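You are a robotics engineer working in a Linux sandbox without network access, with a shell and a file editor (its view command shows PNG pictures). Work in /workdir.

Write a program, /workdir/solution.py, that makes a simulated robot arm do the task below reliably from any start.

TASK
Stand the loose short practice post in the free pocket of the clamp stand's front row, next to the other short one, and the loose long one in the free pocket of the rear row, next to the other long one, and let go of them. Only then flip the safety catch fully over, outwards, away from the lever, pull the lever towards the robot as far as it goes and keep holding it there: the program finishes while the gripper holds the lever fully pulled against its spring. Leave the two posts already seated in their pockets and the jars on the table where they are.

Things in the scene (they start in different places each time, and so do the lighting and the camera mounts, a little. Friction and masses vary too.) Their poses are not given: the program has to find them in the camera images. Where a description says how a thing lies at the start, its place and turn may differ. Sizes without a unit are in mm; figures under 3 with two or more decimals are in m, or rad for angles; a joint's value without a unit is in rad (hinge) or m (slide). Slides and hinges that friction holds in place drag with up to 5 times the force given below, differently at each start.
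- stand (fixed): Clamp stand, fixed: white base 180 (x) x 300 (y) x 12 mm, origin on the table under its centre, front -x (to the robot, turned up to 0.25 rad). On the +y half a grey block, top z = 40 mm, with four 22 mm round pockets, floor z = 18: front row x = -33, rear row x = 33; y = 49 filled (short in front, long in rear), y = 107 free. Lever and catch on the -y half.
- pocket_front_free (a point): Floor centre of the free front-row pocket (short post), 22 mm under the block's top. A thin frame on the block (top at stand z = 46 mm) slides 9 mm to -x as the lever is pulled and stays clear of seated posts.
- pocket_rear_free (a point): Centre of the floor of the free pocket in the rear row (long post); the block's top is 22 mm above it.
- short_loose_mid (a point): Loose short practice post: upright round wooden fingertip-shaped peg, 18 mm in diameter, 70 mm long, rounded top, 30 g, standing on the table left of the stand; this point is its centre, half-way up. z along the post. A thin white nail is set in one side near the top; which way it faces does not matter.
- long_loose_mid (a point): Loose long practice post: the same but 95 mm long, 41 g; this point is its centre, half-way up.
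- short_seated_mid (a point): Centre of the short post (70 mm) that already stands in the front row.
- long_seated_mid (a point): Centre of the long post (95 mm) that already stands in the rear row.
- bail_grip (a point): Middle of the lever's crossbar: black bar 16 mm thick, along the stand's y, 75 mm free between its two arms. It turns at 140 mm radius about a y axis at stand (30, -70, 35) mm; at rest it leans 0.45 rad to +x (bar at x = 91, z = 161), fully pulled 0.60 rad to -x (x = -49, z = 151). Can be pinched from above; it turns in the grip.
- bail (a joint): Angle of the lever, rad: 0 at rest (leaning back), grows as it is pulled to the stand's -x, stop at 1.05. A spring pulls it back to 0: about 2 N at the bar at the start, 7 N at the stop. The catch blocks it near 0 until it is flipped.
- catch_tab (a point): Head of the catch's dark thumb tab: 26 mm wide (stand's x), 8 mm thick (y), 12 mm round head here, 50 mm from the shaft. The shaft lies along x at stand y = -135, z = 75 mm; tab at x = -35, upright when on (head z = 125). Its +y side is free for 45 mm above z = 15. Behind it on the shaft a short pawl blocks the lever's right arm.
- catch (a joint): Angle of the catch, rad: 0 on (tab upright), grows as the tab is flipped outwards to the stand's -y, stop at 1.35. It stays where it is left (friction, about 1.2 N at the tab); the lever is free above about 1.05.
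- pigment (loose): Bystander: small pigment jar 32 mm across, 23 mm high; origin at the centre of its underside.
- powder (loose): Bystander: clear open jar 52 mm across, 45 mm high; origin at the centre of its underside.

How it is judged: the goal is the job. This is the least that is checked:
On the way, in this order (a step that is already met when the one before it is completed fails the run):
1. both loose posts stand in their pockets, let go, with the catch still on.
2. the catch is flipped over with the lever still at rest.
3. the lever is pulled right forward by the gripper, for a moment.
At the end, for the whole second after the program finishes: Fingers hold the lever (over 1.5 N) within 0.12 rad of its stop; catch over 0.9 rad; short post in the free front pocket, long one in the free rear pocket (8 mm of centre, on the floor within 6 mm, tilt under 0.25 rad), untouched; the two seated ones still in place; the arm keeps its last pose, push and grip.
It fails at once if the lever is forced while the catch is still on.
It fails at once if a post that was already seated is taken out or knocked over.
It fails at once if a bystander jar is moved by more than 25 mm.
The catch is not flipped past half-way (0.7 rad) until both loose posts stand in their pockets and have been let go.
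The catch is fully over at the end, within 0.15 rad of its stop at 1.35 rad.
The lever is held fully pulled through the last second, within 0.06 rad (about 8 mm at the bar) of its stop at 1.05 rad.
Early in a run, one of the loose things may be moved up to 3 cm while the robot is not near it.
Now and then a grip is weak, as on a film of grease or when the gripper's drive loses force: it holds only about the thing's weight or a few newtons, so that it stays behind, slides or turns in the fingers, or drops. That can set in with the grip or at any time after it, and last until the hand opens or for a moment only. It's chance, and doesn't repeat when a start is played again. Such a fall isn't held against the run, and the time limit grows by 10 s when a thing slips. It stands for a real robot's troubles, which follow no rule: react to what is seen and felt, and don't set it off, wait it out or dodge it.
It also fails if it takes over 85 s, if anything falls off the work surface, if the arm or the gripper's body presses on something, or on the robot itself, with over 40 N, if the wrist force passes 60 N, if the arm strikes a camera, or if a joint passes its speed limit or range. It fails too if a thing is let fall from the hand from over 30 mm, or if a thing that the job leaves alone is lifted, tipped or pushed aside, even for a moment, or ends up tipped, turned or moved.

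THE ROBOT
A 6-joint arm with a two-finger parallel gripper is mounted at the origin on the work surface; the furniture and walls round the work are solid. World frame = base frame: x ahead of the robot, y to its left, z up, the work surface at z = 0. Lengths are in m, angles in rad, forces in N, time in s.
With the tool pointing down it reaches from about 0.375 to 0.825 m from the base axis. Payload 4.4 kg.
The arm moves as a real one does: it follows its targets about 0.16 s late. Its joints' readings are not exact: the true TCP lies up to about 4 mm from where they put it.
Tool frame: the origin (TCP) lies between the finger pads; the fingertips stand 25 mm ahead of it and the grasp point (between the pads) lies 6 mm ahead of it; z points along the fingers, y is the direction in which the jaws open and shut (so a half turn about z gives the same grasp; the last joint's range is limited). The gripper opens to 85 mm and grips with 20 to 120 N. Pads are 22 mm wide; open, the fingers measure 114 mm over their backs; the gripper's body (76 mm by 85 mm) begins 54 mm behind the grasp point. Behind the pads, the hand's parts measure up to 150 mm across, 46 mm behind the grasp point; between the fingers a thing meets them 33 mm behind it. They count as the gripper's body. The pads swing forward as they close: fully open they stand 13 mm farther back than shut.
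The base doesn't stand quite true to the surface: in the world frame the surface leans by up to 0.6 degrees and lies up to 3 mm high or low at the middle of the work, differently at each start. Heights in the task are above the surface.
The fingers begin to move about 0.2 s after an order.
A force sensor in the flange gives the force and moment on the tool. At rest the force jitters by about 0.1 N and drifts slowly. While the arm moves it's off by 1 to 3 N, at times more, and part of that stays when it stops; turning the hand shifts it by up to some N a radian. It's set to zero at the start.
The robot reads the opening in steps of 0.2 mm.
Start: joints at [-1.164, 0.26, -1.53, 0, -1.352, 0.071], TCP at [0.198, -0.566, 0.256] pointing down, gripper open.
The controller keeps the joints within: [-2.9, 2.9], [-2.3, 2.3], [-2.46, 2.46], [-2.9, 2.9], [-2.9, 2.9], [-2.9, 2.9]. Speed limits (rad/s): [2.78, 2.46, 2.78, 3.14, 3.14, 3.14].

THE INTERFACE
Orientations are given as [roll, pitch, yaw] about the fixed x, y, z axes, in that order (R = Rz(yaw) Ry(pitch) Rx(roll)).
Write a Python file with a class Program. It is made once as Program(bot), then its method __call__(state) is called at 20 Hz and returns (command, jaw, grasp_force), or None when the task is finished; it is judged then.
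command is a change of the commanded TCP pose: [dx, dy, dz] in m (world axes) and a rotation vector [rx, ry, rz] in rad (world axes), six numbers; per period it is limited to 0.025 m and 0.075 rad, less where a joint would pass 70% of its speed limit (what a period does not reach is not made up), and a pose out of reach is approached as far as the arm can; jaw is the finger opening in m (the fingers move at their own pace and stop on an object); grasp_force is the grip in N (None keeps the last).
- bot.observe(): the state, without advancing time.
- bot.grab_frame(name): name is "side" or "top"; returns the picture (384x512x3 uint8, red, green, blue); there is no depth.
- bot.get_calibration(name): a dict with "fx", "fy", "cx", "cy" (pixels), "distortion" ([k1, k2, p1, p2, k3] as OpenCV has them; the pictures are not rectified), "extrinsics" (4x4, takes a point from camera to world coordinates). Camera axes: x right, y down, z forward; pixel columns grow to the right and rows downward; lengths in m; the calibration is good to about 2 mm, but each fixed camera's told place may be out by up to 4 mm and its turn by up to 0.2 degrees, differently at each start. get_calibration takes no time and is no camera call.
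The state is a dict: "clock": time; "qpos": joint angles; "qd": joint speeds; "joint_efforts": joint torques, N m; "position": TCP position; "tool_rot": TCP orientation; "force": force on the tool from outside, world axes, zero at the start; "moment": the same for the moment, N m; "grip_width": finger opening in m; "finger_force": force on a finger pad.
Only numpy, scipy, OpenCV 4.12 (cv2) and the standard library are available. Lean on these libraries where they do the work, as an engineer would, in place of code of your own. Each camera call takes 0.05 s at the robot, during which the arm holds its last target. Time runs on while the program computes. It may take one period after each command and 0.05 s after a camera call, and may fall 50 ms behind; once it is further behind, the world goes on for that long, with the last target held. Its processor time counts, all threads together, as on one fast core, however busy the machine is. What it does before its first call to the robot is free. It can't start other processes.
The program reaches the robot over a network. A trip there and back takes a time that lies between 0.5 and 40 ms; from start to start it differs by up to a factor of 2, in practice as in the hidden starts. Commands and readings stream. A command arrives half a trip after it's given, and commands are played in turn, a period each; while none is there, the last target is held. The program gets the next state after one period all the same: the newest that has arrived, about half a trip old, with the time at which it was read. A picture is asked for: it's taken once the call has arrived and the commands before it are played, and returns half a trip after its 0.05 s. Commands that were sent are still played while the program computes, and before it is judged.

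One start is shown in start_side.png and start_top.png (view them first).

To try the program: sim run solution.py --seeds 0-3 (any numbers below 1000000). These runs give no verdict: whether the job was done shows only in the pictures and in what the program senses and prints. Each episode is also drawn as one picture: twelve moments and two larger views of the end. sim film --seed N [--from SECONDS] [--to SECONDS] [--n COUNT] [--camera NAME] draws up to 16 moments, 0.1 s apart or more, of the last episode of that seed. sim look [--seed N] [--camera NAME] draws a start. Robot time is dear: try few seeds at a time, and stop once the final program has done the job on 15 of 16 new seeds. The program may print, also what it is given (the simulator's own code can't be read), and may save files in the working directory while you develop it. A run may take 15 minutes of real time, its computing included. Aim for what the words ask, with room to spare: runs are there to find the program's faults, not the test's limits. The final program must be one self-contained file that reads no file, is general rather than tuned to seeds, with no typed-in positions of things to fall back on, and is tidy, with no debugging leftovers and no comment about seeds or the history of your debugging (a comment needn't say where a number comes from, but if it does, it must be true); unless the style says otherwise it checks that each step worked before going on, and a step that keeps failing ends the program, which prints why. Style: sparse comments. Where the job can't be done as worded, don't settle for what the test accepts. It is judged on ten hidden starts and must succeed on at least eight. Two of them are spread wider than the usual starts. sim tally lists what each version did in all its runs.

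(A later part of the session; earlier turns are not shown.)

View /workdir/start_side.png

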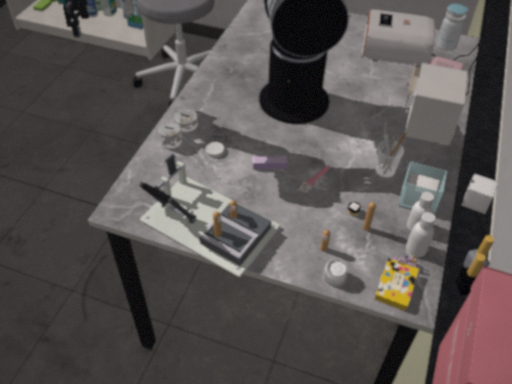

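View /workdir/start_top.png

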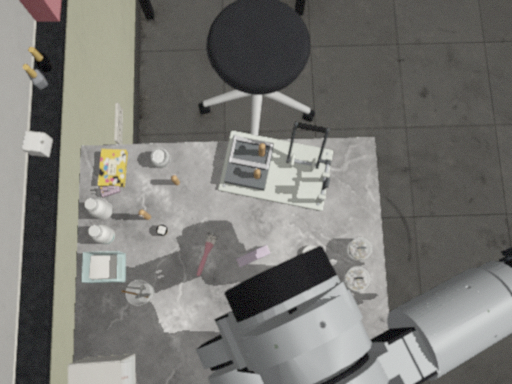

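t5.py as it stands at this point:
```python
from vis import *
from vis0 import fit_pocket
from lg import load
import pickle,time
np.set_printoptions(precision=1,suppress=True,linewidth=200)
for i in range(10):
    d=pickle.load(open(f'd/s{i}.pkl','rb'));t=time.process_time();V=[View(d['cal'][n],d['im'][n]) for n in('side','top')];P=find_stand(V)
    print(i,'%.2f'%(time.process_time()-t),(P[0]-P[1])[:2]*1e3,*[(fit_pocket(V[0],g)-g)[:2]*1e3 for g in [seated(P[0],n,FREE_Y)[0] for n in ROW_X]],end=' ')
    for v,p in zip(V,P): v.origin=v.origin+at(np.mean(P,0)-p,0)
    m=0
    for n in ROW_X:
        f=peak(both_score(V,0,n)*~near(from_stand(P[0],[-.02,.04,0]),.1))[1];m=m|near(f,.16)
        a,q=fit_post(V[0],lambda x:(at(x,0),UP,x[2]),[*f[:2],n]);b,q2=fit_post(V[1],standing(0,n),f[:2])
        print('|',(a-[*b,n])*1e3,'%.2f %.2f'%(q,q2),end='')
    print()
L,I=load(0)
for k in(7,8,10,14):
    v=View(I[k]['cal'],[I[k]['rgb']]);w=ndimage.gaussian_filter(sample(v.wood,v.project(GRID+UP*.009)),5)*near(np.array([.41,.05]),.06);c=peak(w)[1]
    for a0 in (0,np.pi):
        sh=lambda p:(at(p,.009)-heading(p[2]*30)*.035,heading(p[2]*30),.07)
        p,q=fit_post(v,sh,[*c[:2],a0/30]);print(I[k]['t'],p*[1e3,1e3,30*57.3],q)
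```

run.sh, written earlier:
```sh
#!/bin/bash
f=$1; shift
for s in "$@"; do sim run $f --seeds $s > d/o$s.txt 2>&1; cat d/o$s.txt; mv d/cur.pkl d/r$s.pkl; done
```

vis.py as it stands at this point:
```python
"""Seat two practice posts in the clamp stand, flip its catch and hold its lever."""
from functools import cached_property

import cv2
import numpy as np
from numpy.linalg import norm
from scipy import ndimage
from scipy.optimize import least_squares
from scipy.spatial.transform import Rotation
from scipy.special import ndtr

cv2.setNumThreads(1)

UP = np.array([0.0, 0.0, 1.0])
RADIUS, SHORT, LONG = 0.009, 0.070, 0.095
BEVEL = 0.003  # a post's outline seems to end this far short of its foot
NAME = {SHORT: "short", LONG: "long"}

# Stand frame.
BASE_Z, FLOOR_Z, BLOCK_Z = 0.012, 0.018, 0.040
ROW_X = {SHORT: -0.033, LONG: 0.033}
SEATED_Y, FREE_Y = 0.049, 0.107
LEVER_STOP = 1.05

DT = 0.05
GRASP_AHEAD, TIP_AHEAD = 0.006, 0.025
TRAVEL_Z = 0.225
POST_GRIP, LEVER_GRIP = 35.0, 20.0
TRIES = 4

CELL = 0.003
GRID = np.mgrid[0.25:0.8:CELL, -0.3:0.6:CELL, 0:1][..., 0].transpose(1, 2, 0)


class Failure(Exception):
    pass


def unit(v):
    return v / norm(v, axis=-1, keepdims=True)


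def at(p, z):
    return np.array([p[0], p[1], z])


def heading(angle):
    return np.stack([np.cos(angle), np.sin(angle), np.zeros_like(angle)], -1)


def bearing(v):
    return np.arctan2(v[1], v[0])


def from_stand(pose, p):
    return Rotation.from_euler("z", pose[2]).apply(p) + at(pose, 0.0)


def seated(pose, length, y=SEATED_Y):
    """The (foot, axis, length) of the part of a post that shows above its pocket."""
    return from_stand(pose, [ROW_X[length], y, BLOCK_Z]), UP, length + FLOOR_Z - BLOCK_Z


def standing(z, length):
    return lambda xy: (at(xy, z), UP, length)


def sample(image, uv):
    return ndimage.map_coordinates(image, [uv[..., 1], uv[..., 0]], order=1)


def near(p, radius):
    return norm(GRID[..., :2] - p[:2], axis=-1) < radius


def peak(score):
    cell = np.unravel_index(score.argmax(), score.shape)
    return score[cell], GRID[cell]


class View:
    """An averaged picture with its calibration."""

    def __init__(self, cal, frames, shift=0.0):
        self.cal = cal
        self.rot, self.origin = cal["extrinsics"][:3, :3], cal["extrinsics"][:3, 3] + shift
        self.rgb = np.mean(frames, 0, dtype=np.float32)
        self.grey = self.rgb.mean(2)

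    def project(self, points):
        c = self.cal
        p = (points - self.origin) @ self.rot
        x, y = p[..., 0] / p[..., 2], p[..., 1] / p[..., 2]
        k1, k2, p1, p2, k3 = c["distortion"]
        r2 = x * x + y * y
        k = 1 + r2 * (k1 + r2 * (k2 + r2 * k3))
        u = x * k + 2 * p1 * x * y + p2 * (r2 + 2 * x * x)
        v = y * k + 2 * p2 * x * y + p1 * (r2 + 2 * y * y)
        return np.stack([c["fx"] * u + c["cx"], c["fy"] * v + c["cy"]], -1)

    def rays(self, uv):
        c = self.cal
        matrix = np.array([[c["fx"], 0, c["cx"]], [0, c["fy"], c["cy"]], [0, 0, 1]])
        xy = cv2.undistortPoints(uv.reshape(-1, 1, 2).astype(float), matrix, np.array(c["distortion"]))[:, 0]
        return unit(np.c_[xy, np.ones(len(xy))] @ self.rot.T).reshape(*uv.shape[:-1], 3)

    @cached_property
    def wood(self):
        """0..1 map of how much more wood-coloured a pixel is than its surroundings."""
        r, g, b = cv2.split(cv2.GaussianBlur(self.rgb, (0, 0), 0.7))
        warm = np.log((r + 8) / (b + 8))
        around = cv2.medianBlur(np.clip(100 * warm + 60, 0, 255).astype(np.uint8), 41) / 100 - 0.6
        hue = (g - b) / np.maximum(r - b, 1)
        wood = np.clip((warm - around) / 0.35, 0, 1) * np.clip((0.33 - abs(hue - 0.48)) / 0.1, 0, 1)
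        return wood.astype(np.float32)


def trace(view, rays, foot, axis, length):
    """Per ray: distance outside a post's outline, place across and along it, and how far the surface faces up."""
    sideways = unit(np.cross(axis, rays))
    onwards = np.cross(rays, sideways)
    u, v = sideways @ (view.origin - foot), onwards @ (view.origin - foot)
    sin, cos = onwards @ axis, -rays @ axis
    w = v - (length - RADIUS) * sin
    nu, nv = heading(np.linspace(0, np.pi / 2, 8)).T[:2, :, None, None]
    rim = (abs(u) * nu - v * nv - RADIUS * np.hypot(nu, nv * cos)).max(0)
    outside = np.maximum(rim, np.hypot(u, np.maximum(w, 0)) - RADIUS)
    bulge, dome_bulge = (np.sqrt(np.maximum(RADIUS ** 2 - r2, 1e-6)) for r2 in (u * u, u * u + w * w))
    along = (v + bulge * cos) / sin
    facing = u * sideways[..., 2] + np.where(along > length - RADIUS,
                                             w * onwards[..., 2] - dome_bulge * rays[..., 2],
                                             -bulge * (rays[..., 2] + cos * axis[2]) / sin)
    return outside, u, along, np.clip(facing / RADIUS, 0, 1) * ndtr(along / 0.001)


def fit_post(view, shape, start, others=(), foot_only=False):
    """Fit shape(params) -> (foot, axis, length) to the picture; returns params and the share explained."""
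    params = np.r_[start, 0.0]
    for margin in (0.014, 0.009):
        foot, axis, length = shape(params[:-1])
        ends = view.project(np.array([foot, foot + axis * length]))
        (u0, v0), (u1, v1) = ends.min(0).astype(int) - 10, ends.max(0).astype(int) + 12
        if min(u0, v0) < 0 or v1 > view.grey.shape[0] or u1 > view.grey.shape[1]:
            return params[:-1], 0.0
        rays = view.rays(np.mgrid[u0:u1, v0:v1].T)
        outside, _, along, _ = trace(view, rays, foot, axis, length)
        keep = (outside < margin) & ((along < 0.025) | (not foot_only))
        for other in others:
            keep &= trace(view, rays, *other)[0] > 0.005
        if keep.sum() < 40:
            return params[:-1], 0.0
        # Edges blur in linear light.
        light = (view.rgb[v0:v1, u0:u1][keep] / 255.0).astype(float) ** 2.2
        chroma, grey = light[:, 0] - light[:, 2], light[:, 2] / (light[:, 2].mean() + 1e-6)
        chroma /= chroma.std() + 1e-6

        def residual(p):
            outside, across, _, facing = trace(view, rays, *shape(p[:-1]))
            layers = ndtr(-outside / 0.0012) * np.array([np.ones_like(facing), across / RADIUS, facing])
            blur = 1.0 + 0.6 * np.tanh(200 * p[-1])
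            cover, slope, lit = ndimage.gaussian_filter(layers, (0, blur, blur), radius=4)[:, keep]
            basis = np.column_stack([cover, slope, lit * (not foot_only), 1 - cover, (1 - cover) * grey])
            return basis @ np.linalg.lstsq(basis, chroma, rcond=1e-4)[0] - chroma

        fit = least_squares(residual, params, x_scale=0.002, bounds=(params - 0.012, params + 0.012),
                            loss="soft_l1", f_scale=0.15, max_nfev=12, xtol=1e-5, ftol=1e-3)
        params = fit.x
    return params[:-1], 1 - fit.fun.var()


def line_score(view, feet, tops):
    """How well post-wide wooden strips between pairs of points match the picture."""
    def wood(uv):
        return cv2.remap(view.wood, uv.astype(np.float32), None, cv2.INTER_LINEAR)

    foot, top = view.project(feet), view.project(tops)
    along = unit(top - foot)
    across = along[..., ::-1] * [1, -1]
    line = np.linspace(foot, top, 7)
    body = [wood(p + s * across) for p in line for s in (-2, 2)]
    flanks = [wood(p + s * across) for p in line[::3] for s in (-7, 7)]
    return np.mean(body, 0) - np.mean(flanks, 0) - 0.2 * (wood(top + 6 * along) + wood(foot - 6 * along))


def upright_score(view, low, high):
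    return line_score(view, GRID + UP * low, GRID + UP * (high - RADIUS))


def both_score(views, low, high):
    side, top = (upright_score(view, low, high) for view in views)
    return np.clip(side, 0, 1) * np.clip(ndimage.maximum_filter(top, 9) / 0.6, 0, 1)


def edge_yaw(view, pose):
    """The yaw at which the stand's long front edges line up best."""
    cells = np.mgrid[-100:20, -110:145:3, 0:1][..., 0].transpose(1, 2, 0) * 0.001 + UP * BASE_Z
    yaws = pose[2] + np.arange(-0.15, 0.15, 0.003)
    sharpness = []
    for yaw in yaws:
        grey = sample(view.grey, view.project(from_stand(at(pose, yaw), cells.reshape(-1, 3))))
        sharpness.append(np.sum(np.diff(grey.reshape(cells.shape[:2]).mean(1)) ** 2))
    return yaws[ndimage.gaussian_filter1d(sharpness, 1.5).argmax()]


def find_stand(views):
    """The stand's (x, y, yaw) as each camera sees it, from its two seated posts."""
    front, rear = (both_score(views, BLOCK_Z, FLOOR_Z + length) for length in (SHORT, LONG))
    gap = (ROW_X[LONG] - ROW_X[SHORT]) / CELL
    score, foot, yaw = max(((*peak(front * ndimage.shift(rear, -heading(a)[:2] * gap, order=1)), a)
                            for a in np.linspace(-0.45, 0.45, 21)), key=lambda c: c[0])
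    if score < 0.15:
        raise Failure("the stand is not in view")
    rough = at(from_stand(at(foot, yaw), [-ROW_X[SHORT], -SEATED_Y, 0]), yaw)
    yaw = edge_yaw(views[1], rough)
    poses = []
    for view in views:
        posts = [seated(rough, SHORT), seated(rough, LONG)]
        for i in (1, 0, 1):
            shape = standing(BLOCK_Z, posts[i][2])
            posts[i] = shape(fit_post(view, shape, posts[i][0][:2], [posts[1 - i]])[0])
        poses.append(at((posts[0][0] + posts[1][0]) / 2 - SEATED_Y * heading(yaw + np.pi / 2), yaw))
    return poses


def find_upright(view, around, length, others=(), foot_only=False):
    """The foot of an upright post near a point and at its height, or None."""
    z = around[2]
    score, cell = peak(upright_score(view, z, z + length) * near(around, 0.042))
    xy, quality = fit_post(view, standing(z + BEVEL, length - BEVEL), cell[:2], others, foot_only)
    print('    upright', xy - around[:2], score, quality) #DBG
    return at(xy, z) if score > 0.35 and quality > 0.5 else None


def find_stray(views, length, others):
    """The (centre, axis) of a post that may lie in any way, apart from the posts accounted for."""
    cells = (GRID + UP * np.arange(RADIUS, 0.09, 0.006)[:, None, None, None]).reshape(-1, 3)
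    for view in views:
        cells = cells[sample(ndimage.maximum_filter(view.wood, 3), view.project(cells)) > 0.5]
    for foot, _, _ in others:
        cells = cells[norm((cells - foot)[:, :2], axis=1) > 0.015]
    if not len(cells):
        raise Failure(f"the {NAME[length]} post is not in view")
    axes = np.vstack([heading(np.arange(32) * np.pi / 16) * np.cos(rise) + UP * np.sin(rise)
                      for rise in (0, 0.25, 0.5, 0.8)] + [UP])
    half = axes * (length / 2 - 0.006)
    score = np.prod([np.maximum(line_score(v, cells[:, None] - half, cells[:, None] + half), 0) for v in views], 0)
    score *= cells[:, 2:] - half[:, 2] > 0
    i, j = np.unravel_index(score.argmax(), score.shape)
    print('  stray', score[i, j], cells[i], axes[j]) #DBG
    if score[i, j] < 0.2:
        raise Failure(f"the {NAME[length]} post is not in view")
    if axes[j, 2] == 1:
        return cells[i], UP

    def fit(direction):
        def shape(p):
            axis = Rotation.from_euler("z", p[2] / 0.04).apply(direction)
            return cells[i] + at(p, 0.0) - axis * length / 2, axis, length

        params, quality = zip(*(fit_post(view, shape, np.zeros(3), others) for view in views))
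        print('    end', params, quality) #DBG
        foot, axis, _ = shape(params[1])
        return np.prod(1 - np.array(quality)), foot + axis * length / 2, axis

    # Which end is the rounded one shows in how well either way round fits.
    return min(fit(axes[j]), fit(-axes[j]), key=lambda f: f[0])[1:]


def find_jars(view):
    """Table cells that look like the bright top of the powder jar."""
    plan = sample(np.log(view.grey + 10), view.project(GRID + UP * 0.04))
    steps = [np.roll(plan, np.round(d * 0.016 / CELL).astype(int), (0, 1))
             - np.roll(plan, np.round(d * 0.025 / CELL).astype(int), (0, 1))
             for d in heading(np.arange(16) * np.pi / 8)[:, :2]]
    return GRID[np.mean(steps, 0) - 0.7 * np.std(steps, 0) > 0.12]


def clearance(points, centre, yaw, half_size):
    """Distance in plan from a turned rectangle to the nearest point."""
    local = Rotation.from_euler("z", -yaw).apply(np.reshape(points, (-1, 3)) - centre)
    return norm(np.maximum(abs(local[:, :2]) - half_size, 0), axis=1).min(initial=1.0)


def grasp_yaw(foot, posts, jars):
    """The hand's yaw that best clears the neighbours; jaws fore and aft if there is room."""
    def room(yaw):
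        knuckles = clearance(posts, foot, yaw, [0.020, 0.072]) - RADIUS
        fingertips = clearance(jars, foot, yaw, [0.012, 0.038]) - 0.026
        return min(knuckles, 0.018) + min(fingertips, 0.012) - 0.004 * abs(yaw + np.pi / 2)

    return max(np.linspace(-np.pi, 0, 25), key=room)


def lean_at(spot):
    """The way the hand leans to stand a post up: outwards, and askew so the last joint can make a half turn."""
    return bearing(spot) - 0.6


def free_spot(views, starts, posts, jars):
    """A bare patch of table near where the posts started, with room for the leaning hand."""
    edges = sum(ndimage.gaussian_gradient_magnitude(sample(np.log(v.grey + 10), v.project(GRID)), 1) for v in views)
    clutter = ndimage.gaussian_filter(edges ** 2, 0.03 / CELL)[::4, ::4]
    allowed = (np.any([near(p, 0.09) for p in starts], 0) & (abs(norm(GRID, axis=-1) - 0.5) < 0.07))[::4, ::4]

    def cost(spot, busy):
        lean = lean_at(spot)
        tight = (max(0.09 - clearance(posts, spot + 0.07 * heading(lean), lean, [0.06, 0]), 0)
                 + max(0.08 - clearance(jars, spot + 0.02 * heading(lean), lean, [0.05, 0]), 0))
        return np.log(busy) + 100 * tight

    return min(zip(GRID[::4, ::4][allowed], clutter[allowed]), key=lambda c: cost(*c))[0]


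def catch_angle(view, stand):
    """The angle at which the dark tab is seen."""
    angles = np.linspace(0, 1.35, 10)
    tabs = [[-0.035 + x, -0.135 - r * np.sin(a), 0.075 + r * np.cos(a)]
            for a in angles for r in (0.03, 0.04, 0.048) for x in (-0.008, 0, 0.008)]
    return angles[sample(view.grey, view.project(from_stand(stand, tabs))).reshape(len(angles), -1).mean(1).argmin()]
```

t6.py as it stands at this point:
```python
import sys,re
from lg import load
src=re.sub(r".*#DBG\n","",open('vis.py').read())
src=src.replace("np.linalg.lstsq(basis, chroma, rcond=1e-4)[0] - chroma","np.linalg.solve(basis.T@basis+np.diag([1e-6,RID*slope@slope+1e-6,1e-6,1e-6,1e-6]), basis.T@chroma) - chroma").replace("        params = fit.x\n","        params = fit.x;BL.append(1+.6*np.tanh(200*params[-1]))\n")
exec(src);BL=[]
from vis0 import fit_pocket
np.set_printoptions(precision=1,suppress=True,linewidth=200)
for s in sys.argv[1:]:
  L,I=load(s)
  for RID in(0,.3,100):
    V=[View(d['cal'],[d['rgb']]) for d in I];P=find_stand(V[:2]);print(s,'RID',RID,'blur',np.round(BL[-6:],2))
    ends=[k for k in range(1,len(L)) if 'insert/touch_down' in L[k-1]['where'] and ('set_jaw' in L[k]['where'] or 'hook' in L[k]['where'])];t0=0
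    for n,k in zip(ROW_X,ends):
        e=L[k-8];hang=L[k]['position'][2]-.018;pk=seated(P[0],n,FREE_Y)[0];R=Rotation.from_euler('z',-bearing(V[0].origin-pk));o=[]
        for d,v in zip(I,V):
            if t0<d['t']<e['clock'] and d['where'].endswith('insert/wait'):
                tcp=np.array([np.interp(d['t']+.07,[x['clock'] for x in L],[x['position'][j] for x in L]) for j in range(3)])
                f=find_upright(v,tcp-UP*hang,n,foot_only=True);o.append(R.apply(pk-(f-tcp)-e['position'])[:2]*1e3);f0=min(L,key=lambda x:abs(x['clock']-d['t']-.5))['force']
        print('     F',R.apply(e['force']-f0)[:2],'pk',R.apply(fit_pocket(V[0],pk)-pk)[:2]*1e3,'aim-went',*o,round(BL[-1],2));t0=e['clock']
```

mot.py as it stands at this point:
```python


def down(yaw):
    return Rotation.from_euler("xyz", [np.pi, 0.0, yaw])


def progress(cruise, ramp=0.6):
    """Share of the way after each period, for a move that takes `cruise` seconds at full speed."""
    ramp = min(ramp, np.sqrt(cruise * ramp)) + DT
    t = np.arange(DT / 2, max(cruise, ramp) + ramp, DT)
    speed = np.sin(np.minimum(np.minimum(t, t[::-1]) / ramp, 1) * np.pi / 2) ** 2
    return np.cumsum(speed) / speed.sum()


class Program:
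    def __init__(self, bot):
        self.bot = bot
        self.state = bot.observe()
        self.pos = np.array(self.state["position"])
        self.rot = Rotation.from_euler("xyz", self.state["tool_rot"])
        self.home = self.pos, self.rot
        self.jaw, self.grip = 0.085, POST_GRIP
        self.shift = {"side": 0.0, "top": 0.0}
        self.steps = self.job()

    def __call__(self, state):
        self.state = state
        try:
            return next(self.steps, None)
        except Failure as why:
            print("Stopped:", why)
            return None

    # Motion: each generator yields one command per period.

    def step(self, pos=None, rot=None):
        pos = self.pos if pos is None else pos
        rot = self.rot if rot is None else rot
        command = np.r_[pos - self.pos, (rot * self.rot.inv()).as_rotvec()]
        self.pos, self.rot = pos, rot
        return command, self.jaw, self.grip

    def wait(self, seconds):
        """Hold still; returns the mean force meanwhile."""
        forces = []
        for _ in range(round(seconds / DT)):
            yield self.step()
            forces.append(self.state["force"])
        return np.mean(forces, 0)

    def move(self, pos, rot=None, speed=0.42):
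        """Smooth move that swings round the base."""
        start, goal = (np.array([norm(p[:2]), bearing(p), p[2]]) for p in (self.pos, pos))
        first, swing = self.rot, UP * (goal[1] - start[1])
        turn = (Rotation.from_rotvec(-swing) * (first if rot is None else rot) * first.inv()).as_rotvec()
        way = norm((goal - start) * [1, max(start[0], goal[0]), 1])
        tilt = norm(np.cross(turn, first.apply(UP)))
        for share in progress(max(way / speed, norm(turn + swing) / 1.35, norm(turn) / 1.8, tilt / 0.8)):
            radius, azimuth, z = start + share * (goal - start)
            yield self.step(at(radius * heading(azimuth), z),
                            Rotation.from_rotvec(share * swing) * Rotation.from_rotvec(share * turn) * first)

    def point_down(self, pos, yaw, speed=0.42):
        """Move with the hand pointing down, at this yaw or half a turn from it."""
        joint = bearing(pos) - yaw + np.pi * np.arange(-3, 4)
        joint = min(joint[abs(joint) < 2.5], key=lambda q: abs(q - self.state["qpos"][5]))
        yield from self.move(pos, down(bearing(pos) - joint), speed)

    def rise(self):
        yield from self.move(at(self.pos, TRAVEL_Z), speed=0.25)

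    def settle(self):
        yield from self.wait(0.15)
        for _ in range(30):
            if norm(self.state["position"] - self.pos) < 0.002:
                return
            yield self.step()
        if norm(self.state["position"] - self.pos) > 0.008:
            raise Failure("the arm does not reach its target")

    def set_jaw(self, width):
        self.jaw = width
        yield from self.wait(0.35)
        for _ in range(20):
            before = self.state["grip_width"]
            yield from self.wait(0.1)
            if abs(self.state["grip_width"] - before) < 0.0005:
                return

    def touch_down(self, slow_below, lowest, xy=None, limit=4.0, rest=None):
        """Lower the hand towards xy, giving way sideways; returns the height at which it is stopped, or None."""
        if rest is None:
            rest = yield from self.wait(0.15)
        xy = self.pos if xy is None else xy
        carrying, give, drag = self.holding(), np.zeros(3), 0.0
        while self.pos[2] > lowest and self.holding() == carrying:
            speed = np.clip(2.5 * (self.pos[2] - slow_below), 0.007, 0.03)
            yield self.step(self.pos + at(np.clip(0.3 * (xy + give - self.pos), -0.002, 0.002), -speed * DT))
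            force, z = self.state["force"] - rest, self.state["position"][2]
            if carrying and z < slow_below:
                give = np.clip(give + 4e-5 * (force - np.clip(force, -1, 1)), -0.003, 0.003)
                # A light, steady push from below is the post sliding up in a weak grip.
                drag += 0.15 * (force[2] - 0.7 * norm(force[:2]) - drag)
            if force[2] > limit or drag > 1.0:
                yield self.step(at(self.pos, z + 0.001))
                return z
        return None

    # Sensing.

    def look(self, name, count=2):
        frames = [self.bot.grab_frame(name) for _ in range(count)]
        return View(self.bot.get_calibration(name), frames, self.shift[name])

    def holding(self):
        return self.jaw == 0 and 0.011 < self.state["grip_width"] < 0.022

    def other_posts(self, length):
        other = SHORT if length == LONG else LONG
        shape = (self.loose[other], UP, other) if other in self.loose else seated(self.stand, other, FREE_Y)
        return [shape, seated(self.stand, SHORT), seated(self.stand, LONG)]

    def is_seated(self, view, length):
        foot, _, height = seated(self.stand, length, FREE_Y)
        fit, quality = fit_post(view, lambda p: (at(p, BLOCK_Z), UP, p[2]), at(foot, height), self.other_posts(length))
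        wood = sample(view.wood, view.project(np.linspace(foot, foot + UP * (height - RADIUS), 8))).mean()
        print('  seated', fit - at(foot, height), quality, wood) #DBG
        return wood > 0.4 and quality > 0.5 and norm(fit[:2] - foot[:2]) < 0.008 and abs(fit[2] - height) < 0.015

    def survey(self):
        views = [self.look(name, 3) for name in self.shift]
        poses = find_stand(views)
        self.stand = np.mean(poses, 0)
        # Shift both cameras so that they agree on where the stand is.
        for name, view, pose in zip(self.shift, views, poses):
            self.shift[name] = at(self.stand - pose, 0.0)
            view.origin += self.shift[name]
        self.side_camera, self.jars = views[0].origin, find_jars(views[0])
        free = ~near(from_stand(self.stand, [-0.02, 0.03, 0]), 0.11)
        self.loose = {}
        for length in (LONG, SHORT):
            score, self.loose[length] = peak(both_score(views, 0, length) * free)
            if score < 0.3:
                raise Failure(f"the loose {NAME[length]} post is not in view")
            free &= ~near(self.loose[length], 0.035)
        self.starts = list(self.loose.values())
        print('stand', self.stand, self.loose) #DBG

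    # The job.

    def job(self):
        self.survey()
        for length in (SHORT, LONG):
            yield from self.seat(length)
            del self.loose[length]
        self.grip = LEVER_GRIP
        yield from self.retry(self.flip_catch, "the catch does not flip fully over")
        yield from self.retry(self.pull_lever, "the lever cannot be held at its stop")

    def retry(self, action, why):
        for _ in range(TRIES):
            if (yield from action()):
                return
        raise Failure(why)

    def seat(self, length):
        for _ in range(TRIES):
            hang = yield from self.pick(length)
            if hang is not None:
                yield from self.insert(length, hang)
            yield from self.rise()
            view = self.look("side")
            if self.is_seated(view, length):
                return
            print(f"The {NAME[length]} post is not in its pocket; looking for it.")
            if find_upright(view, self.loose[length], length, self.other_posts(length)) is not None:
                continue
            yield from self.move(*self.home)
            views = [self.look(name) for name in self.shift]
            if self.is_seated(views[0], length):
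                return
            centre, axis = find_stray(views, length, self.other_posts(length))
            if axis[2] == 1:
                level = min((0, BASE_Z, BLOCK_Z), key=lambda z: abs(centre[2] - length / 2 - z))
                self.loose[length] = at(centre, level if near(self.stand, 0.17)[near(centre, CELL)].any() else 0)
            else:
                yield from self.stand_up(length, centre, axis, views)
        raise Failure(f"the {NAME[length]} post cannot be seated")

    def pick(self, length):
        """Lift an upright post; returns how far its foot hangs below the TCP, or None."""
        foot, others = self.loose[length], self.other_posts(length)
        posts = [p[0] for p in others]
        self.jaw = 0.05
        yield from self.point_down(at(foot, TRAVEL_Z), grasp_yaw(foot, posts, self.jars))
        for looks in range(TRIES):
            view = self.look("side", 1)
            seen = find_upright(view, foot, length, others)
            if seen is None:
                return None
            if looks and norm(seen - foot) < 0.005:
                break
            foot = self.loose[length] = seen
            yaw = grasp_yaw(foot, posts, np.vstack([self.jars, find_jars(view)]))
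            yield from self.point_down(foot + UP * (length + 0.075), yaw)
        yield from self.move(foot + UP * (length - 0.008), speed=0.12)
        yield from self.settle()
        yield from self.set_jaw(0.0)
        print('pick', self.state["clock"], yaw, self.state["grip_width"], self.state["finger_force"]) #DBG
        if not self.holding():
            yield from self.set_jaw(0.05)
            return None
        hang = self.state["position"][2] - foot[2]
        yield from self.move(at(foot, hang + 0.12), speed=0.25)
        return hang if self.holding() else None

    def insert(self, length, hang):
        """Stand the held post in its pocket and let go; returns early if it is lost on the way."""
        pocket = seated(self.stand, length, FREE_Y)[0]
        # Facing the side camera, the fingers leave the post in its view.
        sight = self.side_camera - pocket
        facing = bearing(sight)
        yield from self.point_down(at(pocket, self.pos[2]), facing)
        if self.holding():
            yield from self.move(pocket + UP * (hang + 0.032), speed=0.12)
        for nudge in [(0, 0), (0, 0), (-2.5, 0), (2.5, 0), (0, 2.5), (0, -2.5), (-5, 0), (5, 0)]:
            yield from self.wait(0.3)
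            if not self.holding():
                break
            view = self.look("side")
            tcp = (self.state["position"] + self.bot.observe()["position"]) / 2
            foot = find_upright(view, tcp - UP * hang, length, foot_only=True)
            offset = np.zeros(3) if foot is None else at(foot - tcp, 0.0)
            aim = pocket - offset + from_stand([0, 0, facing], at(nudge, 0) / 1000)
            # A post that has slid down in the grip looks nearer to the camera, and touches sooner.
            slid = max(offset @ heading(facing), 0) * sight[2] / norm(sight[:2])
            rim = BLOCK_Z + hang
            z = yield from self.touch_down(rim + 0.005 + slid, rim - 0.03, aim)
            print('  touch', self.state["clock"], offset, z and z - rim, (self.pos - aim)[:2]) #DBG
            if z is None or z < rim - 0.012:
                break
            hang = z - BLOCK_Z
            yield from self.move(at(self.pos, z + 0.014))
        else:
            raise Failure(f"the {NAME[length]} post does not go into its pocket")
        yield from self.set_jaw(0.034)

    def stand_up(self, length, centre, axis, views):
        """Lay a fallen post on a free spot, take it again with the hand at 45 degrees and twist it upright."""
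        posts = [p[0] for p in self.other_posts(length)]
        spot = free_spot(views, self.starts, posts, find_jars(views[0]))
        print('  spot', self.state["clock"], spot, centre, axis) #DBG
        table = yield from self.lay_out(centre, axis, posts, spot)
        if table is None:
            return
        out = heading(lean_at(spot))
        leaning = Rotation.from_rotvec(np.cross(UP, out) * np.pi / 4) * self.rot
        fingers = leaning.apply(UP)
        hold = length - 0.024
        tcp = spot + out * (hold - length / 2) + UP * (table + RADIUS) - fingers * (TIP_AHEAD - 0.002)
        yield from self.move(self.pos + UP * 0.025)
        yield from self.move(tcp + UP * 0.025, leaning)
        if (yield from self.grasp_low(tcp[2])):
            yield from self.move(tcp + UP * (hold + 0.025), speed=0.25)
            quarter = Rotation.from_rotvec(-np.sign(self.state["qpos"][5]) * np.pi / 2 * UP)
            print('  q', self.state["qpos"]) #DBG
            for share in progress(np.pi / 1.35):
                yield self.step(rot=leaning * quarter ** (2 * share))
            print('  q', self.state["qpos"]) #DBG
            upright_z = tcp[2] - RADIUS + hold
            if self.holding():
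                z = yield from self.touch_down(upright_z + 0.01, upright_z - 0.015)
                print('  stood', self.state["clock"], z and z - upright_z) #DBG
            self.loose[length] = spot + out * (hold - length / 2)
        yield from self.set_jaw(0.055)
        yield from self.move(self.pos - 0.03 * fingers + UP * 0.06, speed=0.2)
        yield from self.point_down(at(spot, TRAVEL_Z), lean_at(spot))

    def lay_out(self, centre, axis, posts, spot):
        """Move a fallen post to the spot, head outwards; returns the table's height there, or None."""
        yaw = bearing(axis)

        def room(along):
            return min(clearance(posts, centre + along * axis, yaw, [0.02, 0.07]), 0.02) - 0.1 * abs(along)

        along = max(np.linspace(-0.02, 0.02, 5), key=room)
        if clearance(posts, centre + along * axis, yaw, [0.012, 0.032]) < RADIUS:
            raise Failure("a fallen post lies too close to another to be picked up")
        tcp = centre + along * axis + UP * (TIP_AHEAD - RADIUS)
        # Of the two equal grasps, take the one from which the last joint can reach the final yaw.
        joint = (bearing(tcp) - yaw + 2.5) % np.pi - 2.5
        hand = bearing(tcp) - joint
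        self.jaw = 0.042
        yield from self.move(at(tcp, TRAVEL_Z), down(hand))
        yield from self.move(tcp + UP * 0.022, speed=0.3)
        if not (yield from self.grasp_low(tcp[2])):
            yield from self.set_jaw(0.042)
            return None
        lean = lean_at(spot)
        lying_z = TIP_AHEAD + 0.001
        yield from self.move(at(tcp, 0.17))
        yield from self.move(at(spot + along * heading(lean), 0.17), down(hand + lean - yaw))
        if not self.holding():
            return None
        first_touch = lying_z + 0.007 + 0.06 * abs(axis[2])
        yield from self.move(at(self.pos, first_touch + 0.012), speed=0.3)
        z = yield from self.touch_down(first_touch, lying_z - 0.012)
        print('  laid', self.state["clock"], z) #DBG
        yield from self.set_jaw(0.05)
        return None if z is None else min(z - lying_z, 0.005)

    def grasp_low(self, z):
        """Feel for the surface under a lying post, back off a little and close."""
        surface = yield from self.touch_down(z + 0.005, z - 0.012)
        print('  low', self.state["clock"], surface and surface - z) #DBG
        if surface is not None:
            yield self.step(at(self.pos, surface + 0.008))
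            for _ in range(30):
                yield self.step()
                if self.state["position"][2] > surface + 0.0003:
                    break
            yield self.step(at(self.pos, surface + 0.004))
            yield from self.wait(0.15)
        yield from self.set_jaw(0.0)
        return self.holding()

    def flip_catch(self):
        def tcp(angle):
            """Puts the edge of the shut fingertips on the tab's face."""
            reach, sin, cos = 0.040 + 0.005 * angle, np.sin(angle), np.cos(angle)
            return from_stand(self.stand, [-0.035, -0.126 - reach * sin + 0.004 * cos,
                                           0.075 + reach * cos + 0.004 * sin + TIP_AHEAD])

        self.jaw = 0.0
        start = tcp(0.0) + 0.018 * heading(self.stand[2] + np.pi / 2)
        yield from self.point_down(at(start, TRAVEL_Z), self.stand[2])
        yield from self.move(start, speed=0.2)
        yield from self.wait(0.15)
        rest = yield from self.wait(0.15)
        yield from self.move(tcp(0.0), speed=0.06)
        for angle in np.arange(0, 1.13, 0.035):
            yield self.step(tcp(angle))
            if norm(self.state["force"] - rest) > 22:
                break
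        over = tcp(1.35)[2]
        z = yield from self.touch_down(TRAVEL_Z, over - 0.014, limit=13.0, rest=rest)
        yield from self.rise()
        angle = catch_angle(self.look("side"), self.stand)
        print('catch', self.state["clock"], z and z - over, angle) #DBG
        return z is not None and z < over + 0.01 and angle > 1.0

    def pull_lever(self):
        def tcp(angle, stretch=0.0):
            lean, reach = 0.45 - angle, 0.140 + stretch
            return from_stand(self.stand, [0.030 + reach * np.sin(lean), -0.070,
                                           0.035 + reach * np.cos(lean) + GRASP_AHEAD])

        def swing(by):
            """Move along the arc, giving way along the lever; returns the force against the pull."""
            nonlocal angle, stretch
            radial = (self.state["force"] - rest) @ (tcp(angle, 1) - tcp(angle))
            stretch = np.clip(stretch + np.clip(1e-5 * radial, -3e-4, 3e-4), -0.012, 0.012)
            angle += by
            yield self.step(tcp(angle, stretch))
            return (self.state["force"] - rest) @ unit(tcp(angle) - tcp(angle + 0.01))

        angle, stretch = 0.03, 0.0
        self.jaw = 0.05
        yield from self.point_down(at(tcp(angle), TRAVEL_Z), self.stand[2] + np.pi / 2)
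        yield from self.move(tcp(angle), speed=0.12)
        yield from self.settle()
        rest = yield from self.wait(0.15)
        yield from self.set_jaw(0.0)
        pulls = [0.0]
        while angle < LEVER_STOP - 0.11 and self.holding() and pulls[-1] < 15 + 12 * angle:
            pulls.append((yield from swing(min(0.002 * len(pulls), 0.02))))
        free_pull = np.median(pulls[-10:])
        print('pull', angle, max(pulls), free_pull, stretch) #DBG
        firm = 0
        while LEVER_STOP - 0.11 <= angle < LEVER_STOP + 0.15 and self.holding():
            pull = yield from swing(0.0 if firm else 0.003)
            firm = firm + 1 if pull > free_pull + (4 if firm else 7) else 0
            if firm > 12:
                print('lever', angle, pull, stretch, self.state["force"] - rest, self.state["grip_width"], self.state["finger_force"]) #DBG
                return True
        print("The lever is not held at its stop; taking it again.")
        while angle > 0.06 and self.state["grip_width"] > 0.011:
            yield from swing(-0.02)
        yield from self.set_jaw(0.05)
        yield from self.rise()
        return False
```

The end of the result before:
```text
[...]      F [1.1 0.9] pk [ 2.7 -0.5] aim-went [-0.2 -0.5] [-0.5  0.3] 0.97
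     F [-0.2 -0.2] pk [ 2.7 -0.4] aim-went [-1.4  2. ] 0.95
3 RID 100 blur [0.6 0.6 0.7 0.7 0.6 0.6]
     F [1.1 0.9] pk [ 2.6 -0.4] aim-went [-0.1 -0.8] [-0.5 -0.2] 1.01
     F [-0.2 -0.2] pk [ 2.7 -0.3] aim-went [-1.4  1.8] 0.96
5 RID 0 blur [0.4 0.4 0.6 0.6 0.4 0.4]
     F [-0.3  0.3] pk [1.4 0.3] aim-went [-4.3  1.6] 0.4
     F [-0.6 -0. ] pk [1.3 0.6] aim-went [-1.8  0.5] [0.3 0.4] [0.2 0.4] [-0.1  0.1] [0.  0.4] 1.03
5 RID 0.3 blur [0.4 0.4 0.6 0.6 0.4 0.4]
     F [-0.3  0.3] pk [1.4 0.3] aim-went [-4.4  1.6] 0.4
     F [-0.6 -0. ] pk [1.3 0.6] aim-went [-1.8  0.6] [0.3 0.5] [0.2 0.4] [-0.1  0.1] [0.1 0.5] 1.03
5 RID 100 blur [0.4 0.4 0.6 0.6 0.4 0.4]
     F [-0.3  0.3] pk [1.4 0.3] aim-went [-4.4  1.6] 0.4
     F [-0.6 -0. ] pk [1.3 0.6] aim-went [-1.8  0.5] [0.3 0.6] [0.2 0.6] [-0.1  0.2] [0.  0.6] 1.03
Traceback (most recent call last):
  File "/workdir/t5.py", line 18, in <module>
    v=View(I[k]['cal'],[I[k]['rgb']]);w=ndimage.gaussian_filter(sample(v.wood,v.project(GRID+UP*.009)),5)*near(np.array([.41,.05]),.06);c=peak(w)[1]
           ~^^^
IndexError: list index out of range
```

```bash
cd /workdir; python3 - <<'E'
s=open('vis.py').read()
a=s.index("        # Edges blur");b=s.index("\n        def residual(p):\n            outside, across")
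s=s[:a]+"""        # Edges blur in linear light; the weights keep bright pixels from dominating.
        red, _, blue = (view.rgb[v0:v1, u0:u1][keep].T / 255.0).astype(float) ** 2.2
        weight = (red + blue + 0.02) ** -EXPO
        chroma = (red - blue) * weight
        chroma /= chroma.std() + 1e-6
"""+s[b:]
s=s.replace("(1 - cover) * grey])\n","(1 - cover) * blue])\n            basis *= weight[:, None]\n").replace("across / RADIUS, facing]","across / RADIUS, facing ** 1.5]")
s=s.replace("TRIES = 4","TRIES = 4\nimport os;EXPO=float(os.environ['EX'])")
open('vis.py','w').write(s)
s=open('t5.py').read();open('t5.py','w').write(s[:s.index("L,I=load")])
s=open('t6.py').read();open('t6.py','w').write(s.replace("(0,.3,100)","(0,)").replace("print(s,'RID',RID,'blur',np.round(BL[-6:],2))","pass").replace("'     F'","s"))
E
for e in 0.6 1.0; do export EX=$e; python3 t5.py; python3 t6.py 0 1 2 3 5; done
```

```text
0 0.26 [-5.1  3.2] [1.4 1.7] [1.6 2. ] | [-4.7 -0.8 -1.3] 0.98 0.99| [-4.  -1.1 -1.4] 0.99 0.98
1 0.27 [ 4.5 -3.7] [ 1.4 -0.2] [ 1.9 -0.4] | [-1.3 -0.9 -0.2] 0.99 0.99| [-3.4 -0.8 -2.9] 0.99 0.98
2 0.27 [8.8 3.9] [0.4 0.8] [-0.5  0.6] | [-7.3 -3.2 -1.8] 0.98 0.98| [-6.9 -2.6 -3.2] 0.98 0.98
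3 0.24 [2.  3.9] [2.3 0.2] [2.2 0.5] | [-2.  -0.3 -3.3] 0.98 1.00| [-1.7 -0.2 -2.8] 0.99 0.98
4 0.22 [ 4.9 -3.1] [1.5 0.5] [1.9 0.9] | [-4.3 -0.6 -1.7] 0.99 0.99| [-2.1  1.  -0.2] 0.99 0.97
5 0.22 [ 2.1 -0.9] [0.7 0.6] [0.6 0.9] | [-6.6  0.2 -1.3] 0.96 0.99| [-15.5  -1.2 -15.9] 0.92 0.99
6 0.21 [0.8 6.2] [1.7 0.6] [2.  0.7] | [-0.8 -0.9 -1.5] 0.98 0.99| [-3.  -1.4 -2.6] 0.86 0.99
7 0.22 [-4.1 -1.4] [2.  1.1] [2. 1.] | [-2.4 -0.4 -0.9] 0.99 1.00| [-1.3 -0.2  1.4] 0.99 0.99
8 0.21 [-1.  -3.9] [1.7 0.7] [2.  0.4] | [ 0.4  1.3 -0.1] 0.98 0.95| [ 0.1  1.1 -0.9] 0.97 0.97
9 0.22 [-0.8  1. ] [1.2 0. ] [1.5 0.5] | [-4.4 -1.7 -2.5] 0.99 0.99| [-3.2 -1.  -3. ] 0.99 0.99
0 [-1.6  1.6] pk [1.9 1.1] aim-went [-6.2  0.5] [-1.4  0.3] [-1.2  0.5] [-1.6  0.5] 0.83
0 [-4.2  1.5] pk [2.3 1.1] aim-went [-3.1  0.5] 0.88
1 [-2.3 -0.5] pk [ 1.3 -0.5] aim-went [-1.6 -0. ] [-2.   0.4] 0.88
1 [-2.6 -1.9] pk [ 1.8 -0.9] aim-went [-2.4 -0.1] 0.85
2 [-0.5  0.2] pk [0.7 0.6] aim-went [-2.   0.4] 0.86
2 [-0.4  0.3] pk [-0.3  0.7] aim-went [-0.3  0.2] 0.95
3 [1.1 0.9] pk [ 2.1 -0.7] aim-went [ 0.8 -0.1] [0.3 0.6] 0.94
3 [-0.2 -0.2] pk [ 2.2 -0.6] aim-went [-0.7  2.2] 0.9
5 [-0.3  0.3] pk [0.9 0.4] aim-went [-3.6  1.4] 0.4
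5 [-0.6 -0. ] pk [0.8 0.7] aim-went [-1.6  0.4] [0.7 0.2] [0.7 0.2] [ 0.5 -0.1] [0.6 0.4] 0.96
0 0.24 [-4.4  3.4] [0.8 1.5] [1.  1.7] | [-5.7 -1.1 -1.6] 0.98 1.00| [-5.  -1.4 -1.6] 0.99 0.98
1 0.22 [ 4.7 -3.6] [ 1.2 -0.2] [ 1.8 -0.5] | [-1.6 -1.  -0.4] 0.99 0.99| [-3.5 -1.  -2.9] 0.99 0.97
2 0.24 [9.3 3.9] [0.  0.8] [-1.   0.6] | [-7.6 -3.2 -1.7] 0.98 0.98| [-7.2 -2.6 -3. ] 0.99 0.98
3 0.22 [2.2 4. ] [2.1 0.1] [2.1 0.3] | [-2.1 -0.4 -3.1] 0.98 1.00| [-1.9 -0.3 -2.8] 0.99 0.98
4 0.21 [ 5.1 -3.1] [1.3 0.4] [1.8 0.9] | [-4.4 -0.7 -1.5] 0.99 0.99| [-2.2  1.  -0. ] 0.99 0.98
5 0.20 [ 2.1 -0.9] [0.8 0.7] [0.6 1. ] | [-5.9  0.3 -0.6] 0.97 0.99| [-6.6  0.  -4.7] 0.94 1.00
6 0.19 [1.1 6.4] [1.4 0.4] [1.7 0.4] | [-0.9 -1.1 -1. ] 0.98 1.00| [-2.6 -1.4 -1.5] 0.93 0.99
7 0.21 [-3.9 -1.2] [1.8 0.9] [1.9 0.8] | [-2.5 -0.5 -0.8] 0.99 1.00| [-1.4 -0.4  1.4] 0.99 0.99
8 0.20 [-0.9 -3.8] [1.6 0.6] [2.  0.3] | [ 0.3  1.1 -0.2] 0.98 0.98| [-0.1  0.9 -1. ] 0.98 0.99
9 0.23 [-0.7  1.1] [ 1.1 -0.1] [1.3 0.4] | [-4.5 -1.9 -2.4] 0.99 0.99| [-3.3 -1.1 -2.8] 0.99 0.99
0 [-1.6  1.6] pk [1.2 1.1] aim-went [-5.5  0.5] [-0.6  0.3] [-0.5  0.4] [-0.9  0.4] 0.82
0 [-4.2  1.5] pk [1.6 1.2] aim-went [-2.4  0.4] 0.87
1 [-2.3 -0.5] pk [ 1.1 -0.6] aim-went [-1.5  0.1] [-1.8  0.4] 0.87
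1 [-2.6 -1.9] pk [ 1.6 -1. ] aim-went [-2.3 -0. ] 0.82
2 [-0.5  0.2] pk [0.3 0.7] aim-went [-1.5  0.1] 0.85
2 [-0.4  0.3] pk [-0.7  0.9] aim-went [ 0.1 -0. ] 0.95
3 [1.1 0.9] pk [ 2.  -0.8] aim-went [0.9 0. ] [0.6 0.6] 0.93
3 [-0.2 -0.2] pk [ 2.  -0.6] aim-went [-0.5  2.2] 0.88
5 [-0.3  0.3] pk [0.9 0.4] aim-went [-3.6  1.2] 0.43
5 [-0.6 -0. ] pk [0.9 0.8] aim-went [-1.8  0.3] [0.6 0.1] [0.6 0.2] [ 0.4 -0.1] [0.5 0.5] 0.93
```

```bash
cd /workdir; sed -i 's/(1 - cover) \* blue\]/blue]/' vis.py; export EX=1.0; python3 t5.py; python3 t6.py 0 1 2 3 5
```

```text
0 0.24 [-4.2  3.4] [0.6 1.5] [0.8 1.8] | [-6.2 -1.1 -2. ] 0.98 0.99| [-5.5 -1.5 -2.2] 1.00 0.98
1 0.22 [ 4.6 -3.5] [ 1.3 -0.3] [ 1.8 -0.5] | [-3.9 -1.3 -3.1] 0.99 0.99| [-4.3 -0.9 -3.9] 0.99 0.97
2 0.22 [9.3 3.9] [0.1 0.8] [-0.9  0.6] | [-8.  -3.3 -2.1] 0.98 0.98| [-7.5 -2.7 -3.2] 0.99 0.98
3 0.23 [2.2 4.1] [2.1 0.1] [2.1 0.3] | [-2.2 -0.4 -3.3] 0.98 1.00| [-1.1 -0.1 -1.8] 1.00 0.98
4 0.22 [ 4.9 -3.1] [1.4 0.5] [1.8 0.9] | [-4.7 -0.8 -2.2] 0.99 0.99| [-3.7  0.8 -2.2] 0.99 0.99
5 0.23 [ 2. -1.] [0.9 0.7] [0.7 1. ] | [-6.2  0.4 -1.2] 0.99 0.99| [-3.8  0.3 -1.7] 0.96 0.99
6 0.21 [1.  6.4] [1.4 0.4] [1.7 0.4] | [-1.9 -0.9 -3. ] 0.98 0.99| [-2.4 -1.3 -1.4] 0.94 0.99
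7 0.23 [-4.  -1.3] [1.9 1. ] [1.9 0.9] | [-3.2 -0.6 -1.8] 0.99 1.00| [-2.1 -0.3  0.4] 0.99 0.99
8 0.21 [-0.8 -3.6] [1.5 0.6] [1.9 0.3] | [-1.2  0.6 -2.2] 0.98 0.98| [-1.5  0.6 -2.5] 0.97 0.99
9 0.22 [-0.7  1.1] [ 1.1 -0.1] [1.4 0.4] | [-5.7 -2.  -3.8] 0.99 0.99| [-4.1 -1.2 -4. ] 0.99 0.99
0 [-1.6  1.6] pk [1.1 1.1] aim-went [-5.3  0.4] [-0.5  0.2] [-0.3  0.4] [-0.7  0.4] 0.83
0 [-4.2  1.5] pk [1.5 1.3] aim-went [-2.2  0.3] 0.86
1 [-2.3 -0.5] pk [ 1.2 -0.6] aim-went [-1.4  0.1] [-1.8  0.5] 0.86
1 [-2.6 -1.9] pk [ 1.6 -1. ] aim-went [-2.3  0. ] 0.83
2 [-0.5  0.2] pk [0.3 0.7] aim-went [-1.5  0.1] 0.86
2 [-0.4  0.3] pk [-0.6  0.9] aim-went [ 0. -0.] 0.95
3 [1.1 0.9] pk [ 1.9 -0.8] aim-went [ 1.  -0.1] [0.6 0.6] 0.93
3 [-0.2 -0.2] pk [ 2.  -0.6] aim-went [-0.5  2.3] 0.89
5 [-0.3  0.3] pk [1.  0.5] aim-went [-2.3  0.5] 0.86
5 [-0.6 -0. ] pk [1.  0.8] aim-went [-0.6 -0. ] [ 0.5 -0. ] [0.6 0. ] [ 0.4 -0.2] [0.5 0.1] 0.97
```

```bash
cd /workdir; python3 - <<'E'
s=open('vis.py').read()
s=s.replace("\nimport os;EXPO=float(os.environ['EX'])","").replace("(red + blue + 0.02) ** -EXPO","1 / (red + blue + 0.02)").replace("BEVEL = 0.003 ","BEVEL = 0.0025 ")
open('vis.py','w').write(s)
s=open('mot.py').read()
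def rep(a,b):
    global s
    assert s.count(a)==1,(s.count(a),a)
    s=s.replace(a,b)
def block(a,b,new):
    global s
    i=s.index(a);j=s.index(b,i);s=s[:i]+new+s[j:]
block("def progress","class Program",'''def progress(cruise):
    """Share of the way after each period, for a move that takes `cruise` seconds at full speed."""
    ramp = min(0.45, np.sqrt(0.45 * cruise)) + DT
    t = np.arange(DT / 2, max(cruise, ramp) + ramp, DT)
    speed = np.sin(np.minimum(np.minimum(t, t[::-1]) / ramp, 1) * np.pi / 2) ** 2
    return np.cumsum(speed) / speed.sum()


def in_turn(*legs):
    """Progress of several legs per period, each starting just before the one before it ends."""
    starts = np.cumsum([0] + [len(a) - min(6, len(a) // 2, len(b) // 2) for a, b in zip(legs, legs[1:])])
    periods = np.arange(starts[-1] + len(legs[-1]))
    return zip(*(np.interp(periods - start, np.arange(len(leg)), leg, left=0) for start, leg in zip(starts, legs)))


''')
block("    def move(","    def settle",'''    def move(self, pos, rot=None, speed=0.3, over=None):
        """Smooth move that swings round the base; with `over`, it goes up to that height, across and down."""
        start, goal = (np.array([norm(p[:2]), bearing(p), p[2]]) for p in (self.pos, pos))
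        lift, drop = (0, 0) if over is None else (over - start[2], goal[2] - over)
        across = goal - start - UP * (lift + drop)
        first, swing = self.rot, UP * across[1]
        turn = (Rotation.from_rotvec(-swing) * (first if rot is None else rot) * first.inv()).as_rotvec()
        way = norm(across * [1, max(start[0], goal[0]), 1]) / (speed if over is None else 0.44)
        tilt = norm(np.cross(turn, first.apply(UP)))
        middle = progress(max(way, norm(turn + swing) / 1.4, norm(turn) / 1.9, tilt / 0.9))
        shares = (zip(middle, middle, middle) if over is None
                  else in_turn(progress(abs(lift) / 0.3), middle, progress(abs(drop) / speed)))
        for lifted, share, dropped in shares:
            radius, azimuth, z = start + share * across + UP * (lifted * lift + dropped * drop)
            yield self.step(at(radius * heading(azimuth), z),
                            Rotation.from_rotvec(share * swing) * Rotation.from_rotvec(share * turn) * first)

    def travel(self, pos, yaw, speed=0.3, over=TRAVEL_Z):
        """Go over the work to a place, with the hand pointing down at this yaw or half a turn from it."""
        joint = bearing(pos) - yaw + np.pi * np.arange(-3, 4)
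        joint = min(joint[abs(joint) < 2.5], key=lambda q: abs(q - self.state["qpos"][5]))
        yield from self.move(pos, down(bearing(pos) - joint), speed, over)

    def rise(self, z=TRAVEL_Z):
        yield from self.move(at(self.pos, max(z, self.pos[2])), speed=0.25)

''')
block("            speed = np.clip(2.5","        return None\n\n    # Sensing",'''            speed = np.clip(3.5 * (self.pos[2] - slow_below), 0.007, 0.035)
            yield self.step(self.pos + at(np.clip(0.4 * (xy + give - self.pos), -0.002, 0.002), -speed * DT))
            force, z = self.state["force"] - rest, self.state["position"][2]
            push = force[2]
            if carrying and z < slow_below:
                # Its bevel steers a post into the pocket, unless the side force grows too large.
                give = np.clip(give + 7e-5 * (force - np.clip(force, -0.8, 0.8)), -0.004, 0.004)
                side = norm(force[:2])
                push = push - side if side < 12 else side
                # A light, steady push from below is the post sliding up in a weak grip.
                drag += 0.15 * (push - drag)
            if push > limit or drag > 1.0:
                yield self.step(at(self.pos, z + 0.001))
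                return z
''')
rep("            yield from self.rise()\n            view","            yield from self.rise(length + 0.11)\n            view")
rep("self.move(*self.home)","self.move(*self.home, over=self.home[0][2])")
rep("self.point_down(at(foot, TRAVEL_Z), grasp_yaw(foot, posts, self.jars))","self.travel(at(foot, 0.2), grasp_yaw(foot, posts, self.jars))")
rep("self.point_down(foot + UP * (length + 0.075), yaw)","self.travel(foot + UP * (length + 0.07), yaw, over=self.pos[2])")
rep("(length - 0.008), speed=0.12","(length - 0.008), speed=0.13")
rep('''        hang = self.state["position"][2] - foot[2]
        yield from self.move(at(foot, hang + 0.12), speed=0.25)
        return hang if self.holding() else None
''','''        return self.state["position"][2] - foot[2]
''')
rep("Lift an upright post;","Grasp an upright post;")
rep('''        yield from self.point_down(at(pocket, self.pos[2]), facing)
        if self.holding():
            yield from self.move(pocket + UP * (hang + 0.032), speed=0.12)
''','''        yield from self.travel(pocket + UP * (hang + 0.032), facing, 0.12, over=hang + 0.125)
''')
rep("rim + 0.005 + slid","rim + 0.004 + slid")
rep("yield from self.point_down(at(spot, TRAVEL_Z), lean_at(spot))","yield from self.move(at(spot, 0.2), Rotation.from_rotvec(-np.cross(UP, out) * np.pi / 4) * self.rot)")
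rep('''        yield from self.move(at(tcp, TRAVEL_Z), down(hand))
        yield from self.move(tcp + UP * 0.022, speed=0.3)
''','''        yield from self.move(tcp + UP * 0.022, down(hand), 0.25, over=TRAVEL_Z)
''')
block("        yield from self.move(at(tcp, 0.17))","        z = yield from self.touch_down(first_touch",'''        first_touch = lying_z + 0.006 + 0.06 * abs(axis[2])
        yield from self.move(at(spot + along * heading(lean), first_touch + 0.012), down(hand + lean - yaw),
                             0.25, over=first_touch + 0.12)
        if not self.holding():
            return None
''')
rep('''        if rest is None:
            rest = yield from self.wait(0.15)''','''        if rest is None:
            for _ in range(10):
                if self.state["position"][2] < self.pos[2] + 0.002:
                    break
                yield self.step()
            rest = yield from self.wait(0.2)''')
rep('''        yield from self.point_down(at(start, TRAVEL_Z), self.stand[2])
        yield from self.move(start, speed=0.2)
''','''        yield from self.travel(start, self.stand[2], 0.2)
''')
rep("np.arange(0, 1.13, 0.035)","np.linspace(0, 1.15, 32)")
rep('''        yield from self.rise()
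        angle = catch''','''        yield from self.rise(0.2)
        angle = catch''')
rep('''0.03, 0.0
        self.jaw = 0.05
        yield from self.point_down(at(tcp(angle), TRAVEL_Z), self.stand[2] + np.pi / 2)
        yield from self.move(tcp(angle), speed=0.12)
''','''0.085, -0.003
        self.jaw = 0.066
        yield from self.travel(tcp(angle, stretch), self.stand[2] + np.pi / 2, 0.12)
''')
rep("        angle, stretch = 0.085","        # Closing a little ahead of the bar draws it off its rest instead of pressing it there.\n        angle, stretch = 0.085")
rep("while angle > 0.06 and","while angle > 0.1 and")
rep("        yield from self.set_jaw(0.05)\n        yield from self.rise()","        yield from self.set_jaw(0.066)\n        yield from self.rise()")
open('mot.py','w').write(s)
E
cat > hook_drop.py <<'E'
    n=0
    def step(s,pos=None,rot=None):
        c=super().step(pos,rot)
        if s.where.startswith('seat/insert/travel') and (len(s.loose)==WHICH):
            s.n+=1
            if WHEN<=s.n<WHEN+5: return c[0],0.03,c[2]
        return c
E
(cat vis.py mot.py hook.py hook_drop.py; echo "WHICH,WHEN=2,14") > dev.py; ./run.sh dev.py 4
```

```text
seed 4: ran (58.94 s, 0.81 s of it while the program computed)
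  peaks (forces smoothed over 0.04 s; joint_speed as a share of its limit): {'wrist_N': 28.77, 'joint_speed': 0.4}
  printed:
    stand [ 0.535  -0.0547 -0.21  ] {0.095: array([0.514, 0.315, 0.   ]), 0.07: array([0.376, 0.195, 0.   ])}
        upright [0.0058 0.0009] 0.90410095 0.9739743439206345
        upright [-0.0091  0.0164] 0.9060757 0.985413314422141
        upright [-0.0002  0.0003] 0.9206459 0.9844413239550477
    pick 7.6667 -1.5707963267948966 0.016836 33.8805095362477
      seated [ 0.0077  0.0002 -0.0101] 0.3996596785656603 0.0
    The short post is not in its pocket; looking for it.
        upright [-0.0007  0.0004] 0.7992918 0.9926324299564706
        upright [0.0001 0.0002] 0.9061496 0.9856829127530375
        upright [-0.0001 -0.    ] 0.9280471 0.9828957026578007
    pick 16.975 -1.5707963267948966 0.016836 33.9701612231147
        upright [-0.0022 -0.0003] 0.921032 0.9797225092925872
      touch 25.6 [-0.0022 -0.0003  0.    ] -0.02206875564125446 [-0. -0.]
      seated [0.0029 0.0009 0.0031] 0.9608463980663051 0.97951233
        upright [ 0.0063 -0.0001] 0.9657157 0.989339679908687
        upright [-0.0003  0.0001] 0.96066743 0.9865670479043516
    pick 32.15 -1.1780972450961726 0.016836 33.9559188648127
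        upright [-0.0033 -0.0012] 0.92333007 0.9805271108559027
      touch 40.975 [-0.0033 -0.0012  0.    ] -0.022060433208799995 [ 0. -0.]
      seated [0.0035 0.0005 0.0024] 0.9816261549930855 1.0
    catch 49.2 0.0036023276706688423 1.35
    pull 0.9550000000000006 9.663489547013826 9.108801508449176 2.0955960017620333e-06
    lever 1.0569999999999986 19.623904344959467 0.0004904644699731071 [16.7116 -3.444   9.849 ] 0.015372 23.042037338018417
    end 57.6333
seed 4 drawn, picture: /workdir/pics/film_18_4.png
1 run
```

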